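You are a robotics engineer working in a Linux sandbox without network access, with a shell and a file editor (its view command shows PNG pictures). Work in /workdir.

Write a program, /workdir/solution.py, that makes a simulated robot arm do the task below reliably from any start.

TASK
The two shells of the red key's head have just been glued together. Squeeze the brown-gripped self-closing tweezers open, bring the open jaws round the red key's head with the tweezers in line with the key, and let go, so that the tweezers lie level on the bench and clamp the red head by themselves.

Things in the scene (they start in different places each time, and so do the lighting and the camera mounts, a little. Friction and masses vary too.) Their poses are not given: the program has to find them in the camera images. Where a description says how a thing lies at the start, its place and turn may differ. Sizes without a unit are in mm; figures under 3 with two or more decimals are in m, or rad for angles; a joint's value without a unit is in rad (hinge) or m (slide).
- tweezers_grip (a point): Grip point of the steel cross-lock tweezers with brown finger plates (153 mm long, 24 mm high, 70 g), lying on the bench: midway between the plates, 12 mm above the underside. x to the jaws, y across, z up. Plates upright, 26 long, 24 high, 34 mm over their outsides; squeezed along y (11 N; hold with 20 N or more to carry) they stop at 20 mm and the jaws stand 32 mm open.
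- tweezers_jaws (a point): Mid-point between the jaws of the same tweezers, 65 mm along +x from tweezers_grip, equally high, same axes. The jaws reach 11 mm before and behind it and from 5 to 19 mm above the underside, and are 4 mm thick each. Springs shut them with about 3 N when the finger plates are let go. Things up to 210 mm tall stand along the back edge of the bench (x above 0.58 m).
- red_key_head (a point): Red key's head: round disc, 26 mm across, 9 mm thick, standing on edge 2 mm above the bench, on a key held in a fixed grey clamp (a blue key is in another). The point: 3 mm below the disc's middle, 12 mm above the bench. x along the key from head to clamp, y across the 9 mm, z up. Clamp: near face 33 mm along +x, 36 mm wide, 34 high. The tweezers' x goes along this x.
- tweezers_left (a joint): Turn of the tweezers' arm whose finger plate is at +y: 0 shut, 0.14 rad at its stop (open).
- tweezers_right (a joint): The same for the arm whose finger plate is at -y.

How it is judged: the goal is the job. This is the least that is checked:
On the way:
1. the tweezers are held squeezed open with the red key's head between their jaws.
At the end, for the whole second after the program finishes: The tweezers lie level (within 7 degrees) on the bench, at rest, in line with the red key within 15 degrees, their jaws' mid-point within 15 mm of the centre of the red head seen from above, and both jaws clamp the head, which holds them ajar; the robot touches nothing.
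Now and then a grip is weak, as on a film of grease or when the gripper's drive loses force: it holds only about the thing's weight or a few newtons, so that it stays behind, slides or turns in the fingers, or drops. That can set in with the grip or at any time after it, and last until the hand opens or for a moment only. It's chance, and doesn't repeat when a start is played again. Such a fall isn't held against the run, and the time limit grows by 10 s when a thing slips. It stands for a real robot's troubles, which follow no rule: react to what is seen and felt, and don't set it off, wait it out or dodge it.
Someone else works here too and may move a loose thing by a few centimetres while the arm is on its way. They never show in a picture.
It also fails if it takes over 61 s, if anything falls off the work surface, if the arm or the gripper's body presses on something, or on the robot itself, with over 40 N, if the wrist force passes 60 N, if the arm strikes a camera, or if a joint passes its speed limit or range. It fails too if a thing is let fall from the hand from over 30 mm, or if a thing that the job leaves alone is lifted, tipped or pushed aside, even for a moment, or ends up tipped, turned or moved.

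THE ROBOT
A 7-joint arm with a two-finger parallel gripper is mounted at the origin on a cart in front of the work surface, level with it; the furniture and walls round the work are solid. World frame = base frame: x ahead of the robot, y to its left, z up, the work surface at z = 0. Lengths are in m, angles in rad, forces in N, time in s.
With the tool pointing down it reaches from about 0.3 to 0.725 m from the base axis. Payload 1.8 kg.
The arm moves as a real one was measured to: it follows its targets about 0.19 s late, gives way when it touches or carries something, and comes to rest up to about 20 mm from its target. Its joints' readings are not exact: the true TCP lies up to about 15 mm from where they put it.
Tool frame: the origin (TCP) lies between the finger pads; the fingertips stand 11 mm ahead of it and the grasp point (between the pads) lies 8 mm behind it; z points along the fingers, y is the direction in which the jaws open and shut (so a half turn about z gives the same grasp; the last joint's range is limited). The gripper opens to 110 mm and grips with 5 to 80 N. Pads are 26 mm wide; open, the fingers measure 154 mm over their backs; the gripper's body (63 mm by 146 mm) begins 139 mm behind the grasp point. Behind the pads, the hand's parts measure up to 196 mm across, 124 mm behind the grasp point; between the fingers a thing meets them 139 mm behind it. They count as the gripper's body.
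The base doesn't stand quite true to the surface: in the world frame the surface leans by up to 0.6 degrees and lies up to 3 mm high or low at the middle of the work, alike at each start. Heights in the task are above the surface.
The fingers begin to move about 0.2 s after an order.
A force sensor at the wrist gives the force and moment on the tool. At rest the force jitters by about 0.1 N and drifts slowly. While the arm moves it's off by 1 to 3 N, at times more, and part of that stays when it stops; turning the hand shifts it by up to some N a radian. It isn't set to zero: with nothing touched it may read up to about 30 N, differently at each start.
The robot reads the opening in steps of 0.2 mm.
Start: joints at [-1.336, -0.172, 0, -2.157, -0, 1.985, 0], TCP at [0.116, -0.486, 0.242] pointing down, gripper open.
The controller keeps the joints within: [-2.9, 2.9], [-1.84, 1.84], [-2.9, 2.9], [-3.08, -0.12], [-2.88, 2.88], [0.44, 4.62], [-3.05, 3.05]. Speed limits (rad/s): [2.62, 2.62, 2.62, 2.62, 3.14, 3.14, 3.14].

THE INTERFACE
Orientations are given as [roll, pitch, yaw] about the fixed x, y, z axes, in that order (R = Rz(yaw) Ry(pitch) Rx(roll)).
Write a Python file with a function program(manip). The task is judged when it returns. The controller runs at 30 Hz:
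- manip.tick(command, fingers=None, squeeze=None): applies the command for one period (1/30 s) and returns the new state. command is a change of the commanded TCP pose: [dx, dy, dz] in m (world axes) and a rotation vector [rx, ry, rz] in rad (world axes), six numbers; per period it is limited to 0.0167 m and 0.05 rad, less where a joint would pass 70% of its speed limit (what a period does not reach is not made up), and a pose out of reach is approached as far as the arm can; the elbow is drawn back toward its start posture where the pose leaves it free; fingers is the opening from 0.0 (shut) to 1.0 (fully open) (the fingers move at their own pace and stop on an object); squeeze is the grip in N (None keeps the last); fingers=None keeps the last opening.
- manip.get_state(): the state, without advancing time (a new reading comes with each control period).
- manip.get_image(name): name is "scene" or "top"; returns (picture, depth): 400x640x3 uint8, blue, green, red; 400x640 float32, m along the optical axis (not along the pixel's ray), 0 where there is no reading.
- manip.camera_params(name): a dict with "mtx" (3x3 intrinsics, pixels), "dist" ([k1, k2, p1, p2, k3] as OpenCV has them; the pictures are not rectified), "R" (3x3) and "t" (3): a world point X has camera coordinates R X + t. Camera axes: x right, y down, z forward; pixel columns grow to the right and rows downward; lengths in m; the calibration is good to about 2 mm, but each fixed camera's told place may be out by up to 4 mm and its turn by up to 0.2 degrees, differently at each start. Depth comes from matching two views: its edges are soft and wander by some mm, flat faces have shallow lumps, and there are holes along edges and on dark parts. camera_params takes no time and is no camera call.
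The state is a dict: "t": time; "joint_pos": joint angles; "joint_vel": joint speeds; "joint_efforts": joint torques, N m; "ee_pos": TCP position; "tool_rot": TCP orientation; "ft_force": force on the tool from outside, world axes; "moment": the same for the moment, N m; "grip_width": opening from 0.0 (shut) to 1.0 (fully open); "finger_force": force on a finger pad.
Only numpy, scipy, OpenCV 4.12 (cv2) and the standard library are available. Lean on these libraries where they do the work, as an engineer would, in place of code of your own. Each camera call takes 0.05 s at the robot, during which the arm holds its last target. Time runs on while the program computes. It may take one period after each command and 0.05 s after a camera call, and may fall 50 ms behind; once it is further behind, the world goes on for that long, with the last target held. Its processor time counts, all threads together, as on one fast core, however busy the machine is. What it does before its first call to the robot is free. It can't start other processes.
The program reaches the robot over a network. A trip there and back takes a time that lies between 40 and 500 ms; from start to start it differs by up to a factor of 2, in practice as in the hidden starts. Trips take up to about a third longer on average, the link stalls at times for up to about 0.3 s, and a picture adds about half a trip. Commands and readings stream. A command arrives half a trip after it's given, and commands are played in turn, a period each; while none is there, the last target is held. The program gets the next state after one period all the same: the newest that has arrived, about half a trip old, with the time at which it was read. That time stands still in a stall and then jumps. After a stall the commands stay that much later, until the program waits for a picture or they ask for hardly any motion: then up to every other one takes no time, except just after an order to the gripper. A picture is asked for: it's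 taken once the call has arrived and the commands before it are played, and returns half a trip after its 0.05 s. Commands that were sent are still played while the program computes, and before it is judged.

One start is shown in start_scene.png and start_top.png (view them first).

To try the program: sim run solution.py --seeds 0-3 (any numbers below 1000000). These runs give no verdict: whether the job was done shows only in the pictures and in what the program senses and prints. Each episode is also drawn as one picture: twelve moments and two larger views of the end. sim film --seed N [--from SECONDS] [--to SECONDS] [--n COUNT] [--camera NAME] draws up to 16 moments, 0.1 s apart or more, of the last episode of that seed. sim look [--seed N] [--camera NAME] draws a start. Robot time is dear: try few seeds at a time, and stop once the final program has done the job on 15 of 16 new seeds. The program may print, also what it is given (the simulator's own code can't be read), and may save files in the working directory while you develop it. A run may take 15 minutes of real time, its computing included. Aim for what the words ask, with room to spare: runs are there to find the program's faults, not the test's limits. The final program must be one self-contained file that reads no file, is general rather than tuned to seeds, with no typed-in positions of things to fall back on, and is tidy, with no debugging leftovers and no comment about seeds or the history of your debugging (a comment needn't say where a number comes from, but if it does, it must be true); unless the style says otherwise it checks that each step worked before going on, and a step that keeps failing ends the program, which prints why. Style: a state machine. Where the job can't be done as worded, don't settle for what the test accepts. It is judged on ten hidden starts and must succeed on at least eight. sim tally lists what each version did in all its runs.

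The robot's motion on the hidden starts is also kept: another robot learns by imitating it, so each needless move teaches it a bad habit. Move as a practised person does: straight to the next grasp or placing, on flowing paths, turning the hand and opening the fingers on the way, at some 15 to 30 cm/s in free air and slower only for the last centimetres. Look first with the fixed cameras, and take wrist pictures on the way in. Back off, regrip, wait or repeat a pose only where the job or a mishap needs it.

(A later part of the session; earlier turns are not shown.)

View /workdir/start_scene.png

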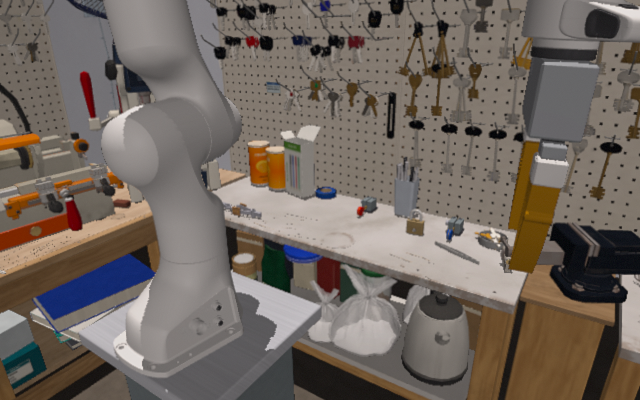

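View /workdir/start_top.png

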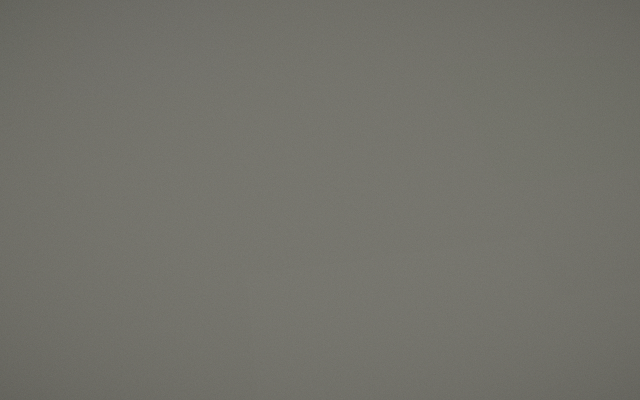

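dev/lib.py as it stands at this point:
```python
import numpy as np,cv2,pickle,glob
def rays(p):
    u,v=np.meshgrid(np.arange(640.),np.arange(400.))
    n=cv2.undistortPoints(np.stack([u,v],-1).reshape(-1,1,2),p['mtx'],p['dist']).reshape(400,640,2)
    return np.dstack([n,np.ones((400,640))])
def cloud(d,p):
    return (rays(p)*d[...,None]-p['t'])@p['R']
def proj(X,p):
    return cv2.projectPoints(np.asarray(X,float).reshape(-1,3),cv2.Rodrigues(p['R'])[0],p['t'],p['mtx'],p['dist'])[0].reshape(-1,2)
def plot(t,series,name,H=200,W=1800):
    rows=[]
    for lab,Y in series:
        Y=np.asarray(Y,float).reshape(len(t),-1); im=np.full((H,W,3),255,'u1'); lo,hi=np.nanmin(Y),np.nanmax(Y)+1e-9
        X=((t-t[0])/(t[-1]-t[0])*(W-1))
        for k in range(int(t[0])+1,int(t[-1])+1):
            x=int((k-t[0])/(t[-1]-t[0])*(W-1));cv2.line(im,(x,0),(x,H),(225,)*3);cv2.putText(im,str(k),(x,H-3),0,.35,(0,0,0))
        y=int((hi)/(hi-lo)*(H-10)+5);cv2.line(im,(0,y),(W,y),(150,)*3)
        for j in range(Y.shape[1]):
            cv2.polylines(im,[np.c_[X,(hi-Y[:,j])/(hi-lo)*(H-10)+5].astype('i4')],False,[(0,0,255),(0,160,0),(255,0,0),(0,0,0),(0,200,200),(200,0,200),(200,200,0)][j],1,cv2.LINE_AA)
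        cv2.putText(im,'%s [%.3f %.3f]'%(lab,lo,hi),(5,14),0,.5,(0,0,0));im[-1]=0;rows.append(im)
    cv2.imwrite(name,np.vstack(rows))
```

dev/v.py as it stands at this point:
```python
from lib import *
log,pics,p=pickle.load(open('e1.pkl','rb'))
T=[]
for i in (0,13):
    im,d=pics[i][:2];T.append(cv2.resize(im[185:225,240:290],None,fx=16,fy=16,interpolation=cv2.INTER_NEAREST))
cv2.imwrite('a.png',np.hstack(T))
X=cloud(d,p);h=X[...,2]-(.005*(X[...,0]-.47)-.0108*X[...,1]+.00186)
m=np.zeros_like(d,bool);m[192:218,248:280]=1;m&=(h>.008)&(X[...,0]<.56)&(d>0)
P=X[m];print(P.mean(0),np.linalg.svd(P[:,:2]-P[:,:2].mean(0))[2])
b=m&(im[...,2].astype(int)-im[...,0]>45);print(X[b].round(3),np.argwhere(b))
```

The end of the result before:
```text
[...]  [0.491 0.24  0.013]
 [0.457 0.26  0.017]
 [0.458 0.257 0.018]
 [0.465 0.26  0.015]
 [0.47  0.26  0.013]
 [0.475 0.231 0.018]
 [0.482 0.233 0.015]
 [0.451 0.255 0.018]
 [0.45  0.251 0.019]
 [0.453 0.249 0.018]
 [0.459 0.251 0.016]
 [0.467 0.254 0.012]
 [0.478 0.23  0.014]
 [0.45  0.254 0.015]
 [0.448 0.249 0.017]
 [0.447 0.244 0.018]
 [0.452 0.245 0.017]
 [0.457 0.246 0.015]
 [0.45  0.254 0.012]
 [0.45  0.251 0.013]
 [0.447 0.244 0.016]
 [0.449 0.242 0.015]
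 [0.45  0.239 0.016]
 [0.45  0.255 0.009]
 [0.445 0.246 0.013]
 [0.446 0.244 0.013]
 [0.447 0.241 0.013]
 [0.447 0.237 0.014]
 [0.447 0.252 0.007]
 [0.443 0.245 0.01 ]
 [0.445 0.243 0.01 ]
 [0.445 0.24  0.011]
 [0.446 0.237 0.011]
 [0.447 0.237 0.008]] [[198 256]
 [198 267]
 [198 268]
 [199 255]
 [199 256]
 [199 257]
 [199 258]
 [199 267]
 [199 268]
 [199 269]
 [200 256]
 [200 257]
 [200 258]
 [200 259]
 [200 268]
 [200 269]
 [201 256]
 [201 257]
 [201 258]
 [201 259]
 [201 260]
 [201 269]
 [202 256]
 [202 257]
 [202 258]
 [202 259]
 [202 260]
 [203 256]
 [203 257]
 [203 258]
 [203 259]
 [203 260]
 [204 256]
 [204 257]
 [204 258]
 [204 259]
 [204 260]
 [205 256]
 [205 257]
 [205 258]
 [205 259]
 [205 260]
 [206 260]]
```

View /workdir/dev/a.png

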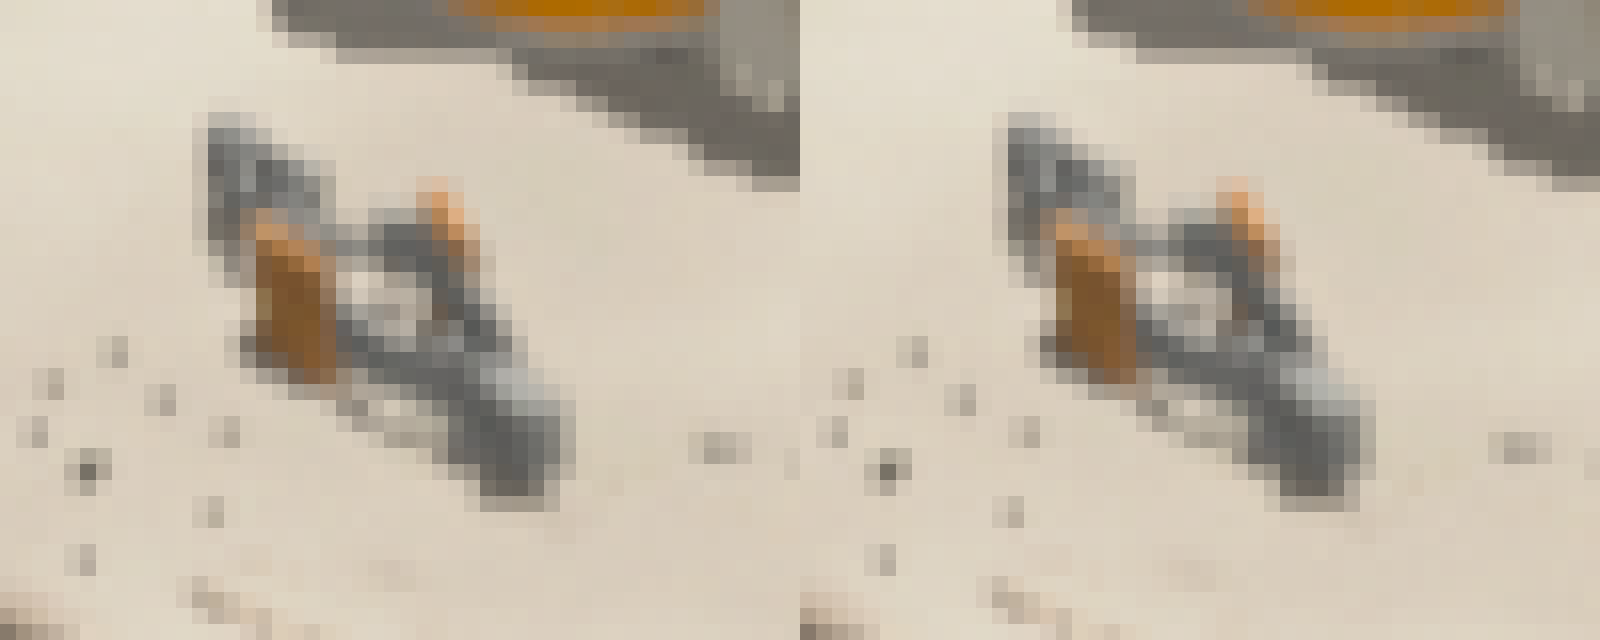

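```bash
cd /workdir/dev; python3 - <<'E'
from lib import *
log,pics,p=pickle.load(open('e1.pkl','rb'));cam=-p['R'].T@p['t']
def bp(u,v,z):
    r=np.r_[cv2.undistortPoints(np.array([[[u,v]]],float),p['mtx'],p['dist']).ravel(),1]@p['R'];return cam+r*(z-cam[2])/r[2]
print(bp(258.0,199.8,.023),bp(267.7,198.4,.023),bp(253.8,193,.018),bp(273.3,210.5,.018))
E
cat > exp2.py <<'E'
import numpy as np, pickle, time
from scipy.spatial.transform import Rotation as Ro
def program(manip):
    s=manip.get_state(); log=[]; pics=[]
    C={'p':s['ee_pos'].copy(),'R':Ro.from_euler('xyz',s['tool_rot']),'yaw':s['tool_rot'][2]}
    def tick(p,yaw,**k):
        R=Ro.from_euler('xyz',[np.pi,0,yaw])
        s=manip.tick(np.r_[p-C['p'],(R*C['R'].inv()).as_rotvec()],**k)
        C.update(p=np.array(p),R=R,yaw=yaw); log.append((np.array(p),yaw,s,k))
    def move(p,yaw,T,hold=.6,**k):
        p0,y0=C['p'],C['yaw'];n=int(T*30);p=np.array(p)
        pol=lambda p:np.array([np.hypot(p[0],p[1]),np.arctan2(p[1],p[0]),p[2]])
        a,b=pol(p0),pol(p)
        for i in range(1,n+1):
            u=i/n;u=u*u*(3-2*u);r,t,z=a+(b-a)*u; tick(np.array([r*np.cos(t),r*np.sin(t),z]),y0+(yaw-y0)*u,**k)
        for i in range(int(hold*30)): tick(C['p'],yaw)
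    def pic():
        im,d=manip.get_image('scene'); pics.append((im,d,manip.get_state(),len(log)))
    pic()
    G=np.array([.4655+.007,.247-.003,0]);Y=1.08
    move([.46,.12,.10],.8,3.5,fingers=.6);pic()
    move(G+[0,0,.06],Y,1.2);pic()
    e=manip.get_state()['ee_pos']-C['p'];e[2]=0
    move(G+[0,0,.020]-e,Y,1);pic()
    move(C['p'],Y,.1,1.2,fingers=0,squeeze=30);pic()
    move(G+[0,0,.07],Y,1);pic()
    move([.42,-.05,.07],0,2);pic()
    move([.3,-.3,.25],-.6,2,0)
    S=[-.14,-.40,.30]
    move(S,-1.2,2.5);pic()
    for y in (-.4,.35): move(S,y,1);pic()
    move(S,.35,.1,.8,fingers=.29);pic()
    for y in (-.4,-1.2,-2.0,-2.8): move(S,y,1);pic()
    move(S,-2.8,.1,.8,fingers=0);pic()
    move(S,-2.,1);pic()
    pickle.dump((log,pics,manip.camera_params('scene')),open('/workdir/dev/e2.pkl','wb'))
E
```

```text
[0.45135413 0.2475536  0.023     ] [0.47471358 0.23134879 0.023     ] [0.49365196 0.30013388 0.018     ] [0.42593485 0.17239761 0.018     ]
```

```bash
cd /workdir; sed -i 's/.4655+.007,.247-.003/.463+.007,.2395-.003/' dev/exp2.py; sim run dev/exp2.py --seeds 1; cd dev; cat > v.py <<'E'
from lib import *
np.set_printoptions(precision=4,suppress=True,linewidth=200)
log,pics,p=pickle.load(open('e2.pkl','rb'))
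T=[]
for i,(im,d,s,n) in enumerate(pics):
    print(i,s['t'],s['ee_pos'],s['tool_rot'],s['grip_width']*110,s['finger_force'],s['ft_force'])
    u,v=proj(s['ee_pos'],p)[0];k=1.6 if i>6 else 6
    if i: T.append(cv2.warpAffine(im,np.array([[k,0,240-k*u],[0,k,200-k*v]]),(480,400),flags=cv2.INTER_CUBIC))
cv2.imwrite('a.png',np.vstack([np.hstack(T[i:i+4]) for i in range(0,16,4)]))
E
python3 v.py
```

View /workdir/dev/a.png

```text
seed 1: ran (38.13 s)
  peaks (forces smoothed over 0.04 s; joint_speed as a share of its limit): {'wrist_N': 2.42, 'joint_speed': 0.36}
seed 1 drawn, picture: /workdir/pics/film_4_1.png
1 run
0 0.2333 [ 0.1162 -0.4857  0.2409] [ 3.1416  0.0022 -1.336 ] 110.02588235294115 0.0 [  2.4343 -14.467   -6.6286]
1 4.675 [0.4562 0.1198 0.1018] [-3.1277  0.0075  0.784 ] 65.94823529411765 0.0 [  2.2284 -13.6282  -6.8787]
2 6.8167 [0.463  0.2331 0.0593] [-3.1294  0.0065  1.0638] 65.94823529411765 0.0 [  2.1338 -13.1508  -6.9258]
3 8.7583 [0.4698 0.2361 0.0204] [-3.1301  0.0075  1.0658] 65.94823529411765 0.03806039530900307 [  2.1238 -13.1815  -6.3993]
4 10.3917 [0.4715 0.2348 0.0206] [-3.1396  0.0127  1.0715] 18.505882352941175 29.716214046707137 [  1.7615 -12.9412  -5.9036]
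5 12.325 [0.4761 0.2355 0.0636] [ 3.1283 -0.0036  1.0717] 18.505882352941175 29.718701742185658 [  2.2658 -13.2414  -7.4515]
6 15.2583 [ 0.4189 -0.049   0.0654] [-3.1322  0.0224  0.0071] 18.505882352941175 29.71999072863582 [  2.6935 -13.4483  -7.5013]
7 20.6917 [-0.1406 -0.4027  0.2976] [ 3.1301 -0.0086 -1.2078] 18.505882352941175 29.72243535431062 [  2.489  -14.4814  -7.2633]
8 22.6333 [-0.1401 -0.4009  0.2969] [ 3.1345  0.002  -0.4085] 18.505882352941175 29.723195923074854 [  2.5521 -14.0542  -7.1726]
9 24.5583 [-0.14   -0.4001  0.2963] [3.1414 0.0048 0.3414] 18.505882352941175 29.723149691988056 [  2.2815 -13.3369  -7.2886]
10 25.7917 [-0.14   -0.3994  0.2964] [-3.1396  0.0042  0.3414] 31.96470588235294 5.7831133107629284 [  2.5051 -13.4093  -7.5243]
11 27.75 [-0.1408 -0.3984  0.2971] [ 3.141   0.0026 -0.3851] 31.96470588235294 5.789861896835191 [  2.6714 -13.8266  -7.3613]
12 29.675 [-0.141  -0.3983  0.2967] [ 3.1375  0.0042 -1.187 ] 31.96470588235294 5.790355695828566 [  2.6016 -14.2999  -7.45  ]
13 31.6167 [-0.1415 -0.3982  0.2956] [ 3.132   0.0017 -1.9886] 31.96470588235294 5.789787969663394 [  2.0264 -14.4064  -7.4187]
14 33.5583 [-0.1418 -0.3982  0.2948] [ 3.1311 -0.0066 -2.7893] 31.96470588235294 5.789003996167139 [  1.3066 -14.0265  -7.2717]
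15 34.8 [-0.1376 -0.3998  0.2959] [-3.1396  0.0046 -2.7923] 18.505882352941175 29.726092570183482 [  1.4852 -14.626   -7.2214]
16 36.725 [-0.136  -0.4     0.2972] [-3.134   0.0004 -2.0156] 18.505882352941175 29.72711242800642 [  2.0486 -14.2115  -7.2262]
```

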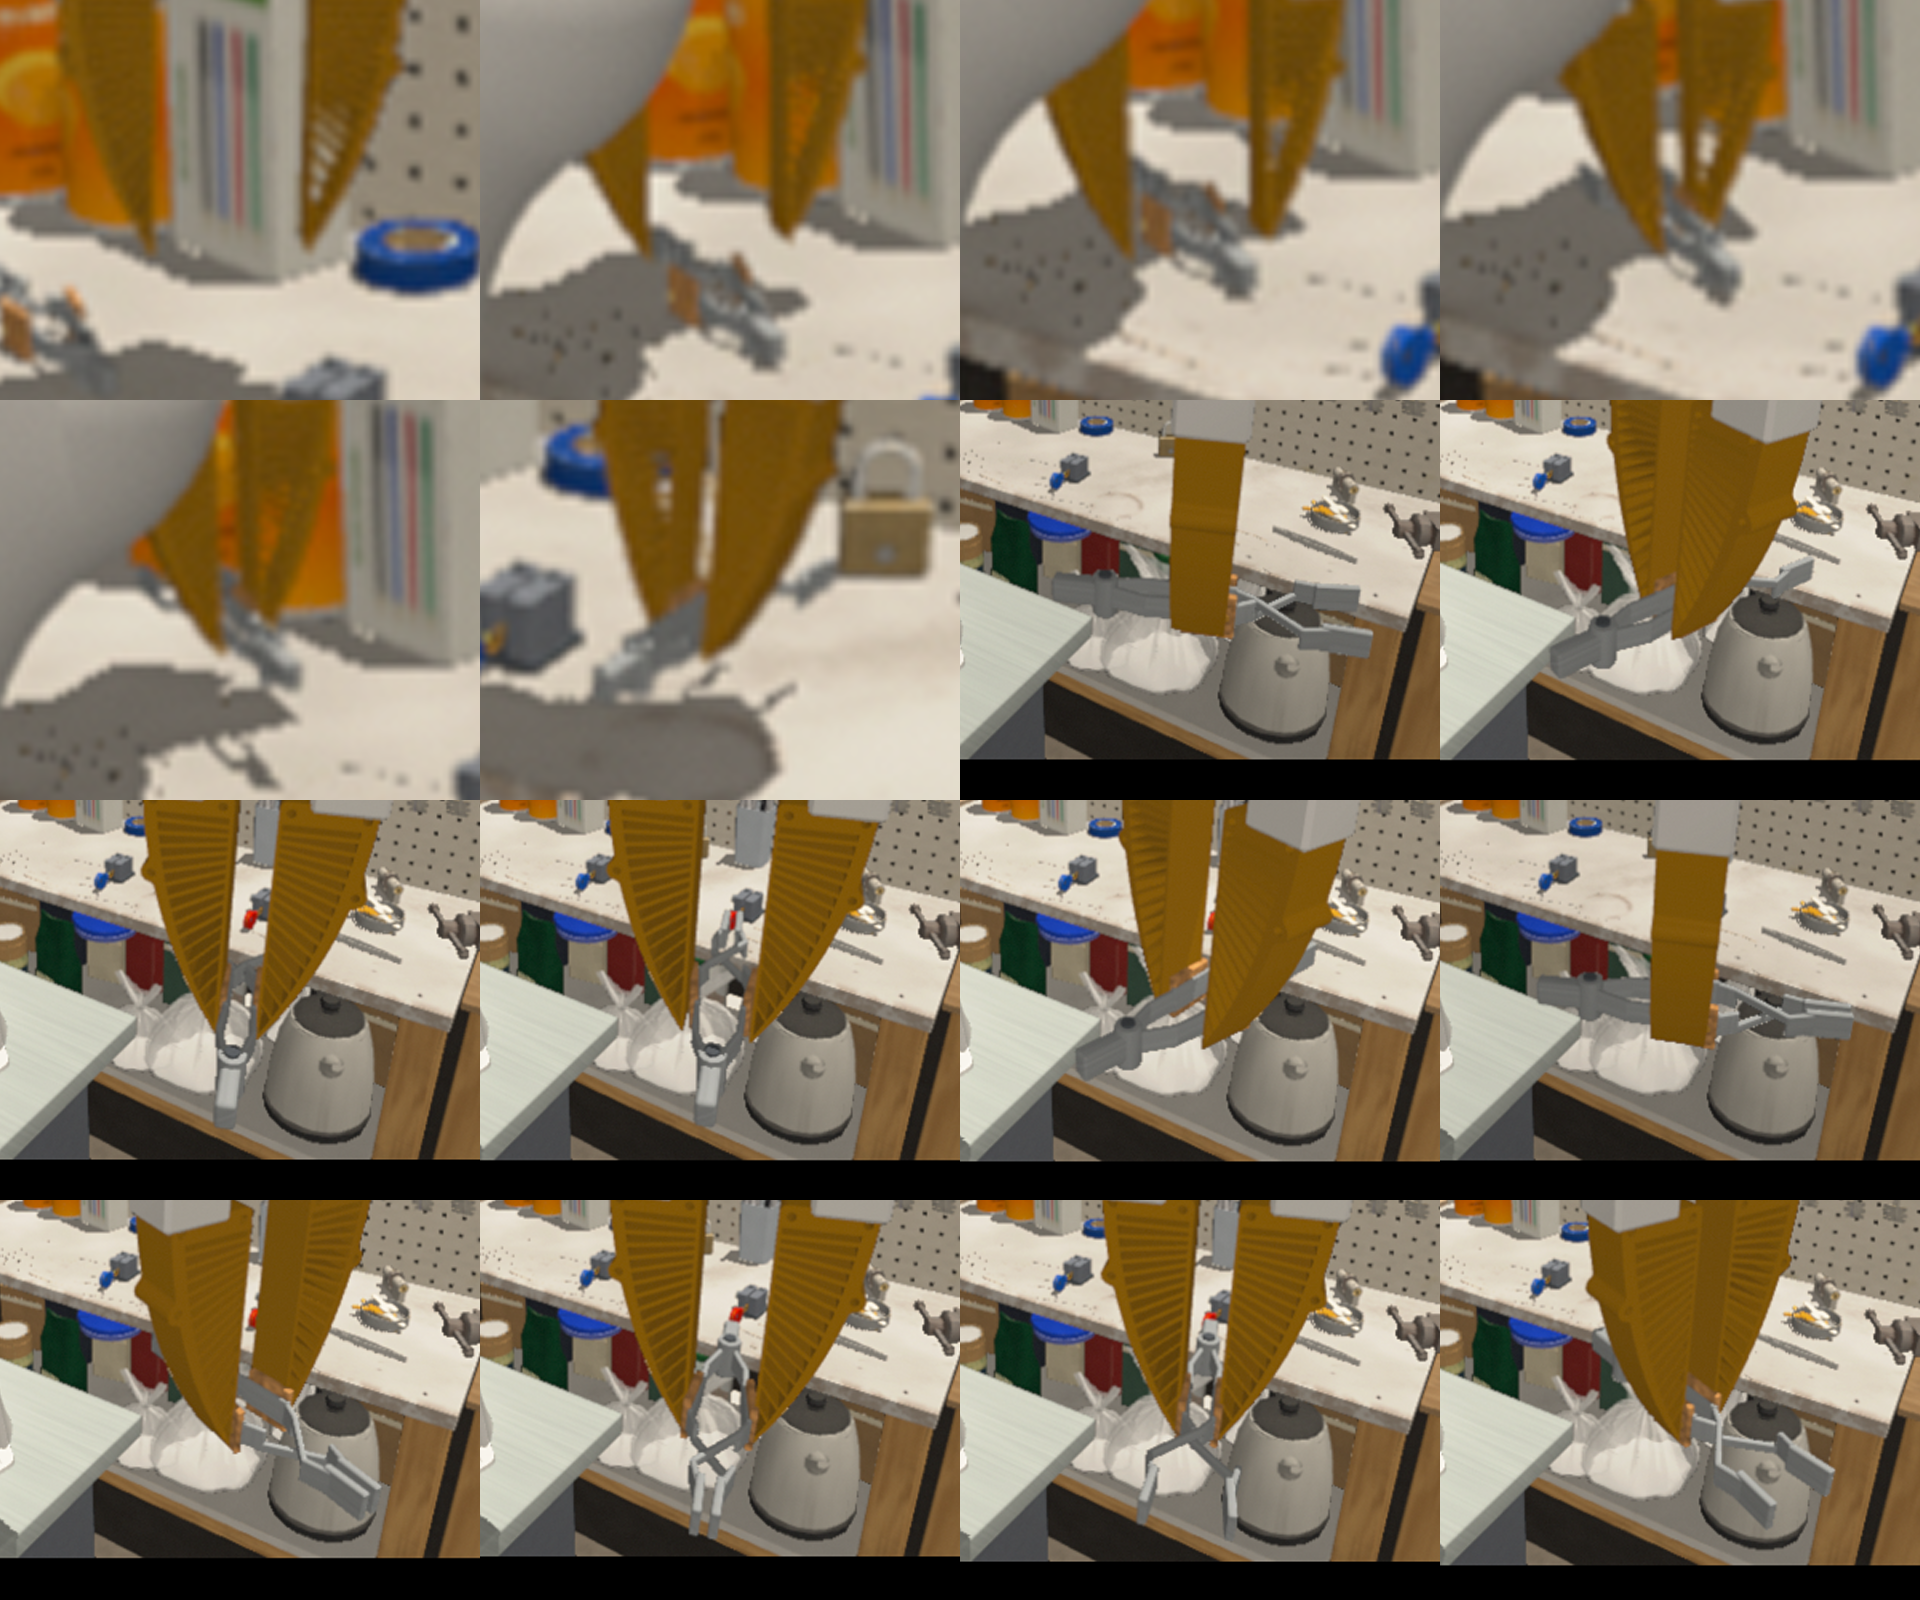

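```bash
cd /workdir/dev; cat > v.py <<'E'
from lib import *
from scipy.spatial.transform import Rotation as Ro
log,pics,p=pickle.load(open('e2.pkl','rb'))
def bar(a,b,t,z0,z1):
    a,b=np.array(a,float),np.array(b,float);d=(b-a)/np.linalg.norm(b-a);n=np.array([-d[1],d[0]])*t/2
    return np.array([[*(e+s*n),z] for e in(a,b) for s in(-1,1) for z in(z0,z1)])
def tw(ang):
    S=[bar((-77,0),(-50,0),8,5,19),bar((-56,0),(-44,0),11,0,22)]
    for s in(1,-1):
        zz=(12.5,19) if s>0 else (5,11.5)
        A=[bar((-13,15.5),(13,15.5),3,0,24),bar((-46,3),(-20,12.5),3,5,19),bar((-20,12.5),(15,12.5),3,5,19),bar((15,12.5),(44,-7),3,*zz),bar((44,-7),(54,-2),3,*zz),bar((54,-2),(76,-2),4,5,19)]
        for V in A: S.append((Ro.from_rotvec([0,0,-ang]).apply(V+[50,0,0])-[50,0,0])*[1,s,1])
    return S
T=[]
for i in (7,12,11,13,14,15,16,10):
    im,d,s,n=pics[i];R=Ro.from_euler('xyz',s['tool_rot']).as_matrix()
    u,v=proj(s['ee_pos'],p)[0];k=4;M=np.array([[k,0,500-k*u],[0,k,280-k*v]])
    o=cv2.warpAffine(im,M,(1000,560),flags=cv2.INTER_CUBIC)
    T.append(o)
cv2.imwrite('a.png',np.vstack([np.hstack(T[i:i+2]) for i in range(0,8,2)]))
T=[]
for ids in ((7,),(12,),(15,16),(13,14)):
  o=np.full((800,1000,3),255,'u1')
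  for i in ids:
    im,d,s,n=pics[i];R=Ro.from_euler('xyz',s['tool_rot']).as_matrix();X=(cloud(d,p)-s['ee_pos'])@R*1e3
    g=cv2.morphologyEx(d,cv2.MORPH_GRADIENT,np.ones((3,3)))
    m=(d>0)&(abs(X[...,0])<100)&(abs(X[...,1])<40)&(abs(X[...,2])<30)&(g<.012)
    for x,col in zip(X[m]*5,im[m]):
        cv2.circle(o,(int(500+x[0]),int(250+x[1])),2,tuple(map(int,col)),-1)
        cv2.circle(o,(int(500+x[0]),int(600+x[2])),2,tuple(map(int,col)),-1)
  o[::50,::4]=(0,0,255);o[::4,::50]=(0,0,255);T.append(o)
cv2.imwrite('b.png',np.vstack([np.hstack(T[:2]),np.hstack(T[2:])]))
E
python3 v.py
```

View /workdir/dev/a.png

View /workdir/dev/b.png

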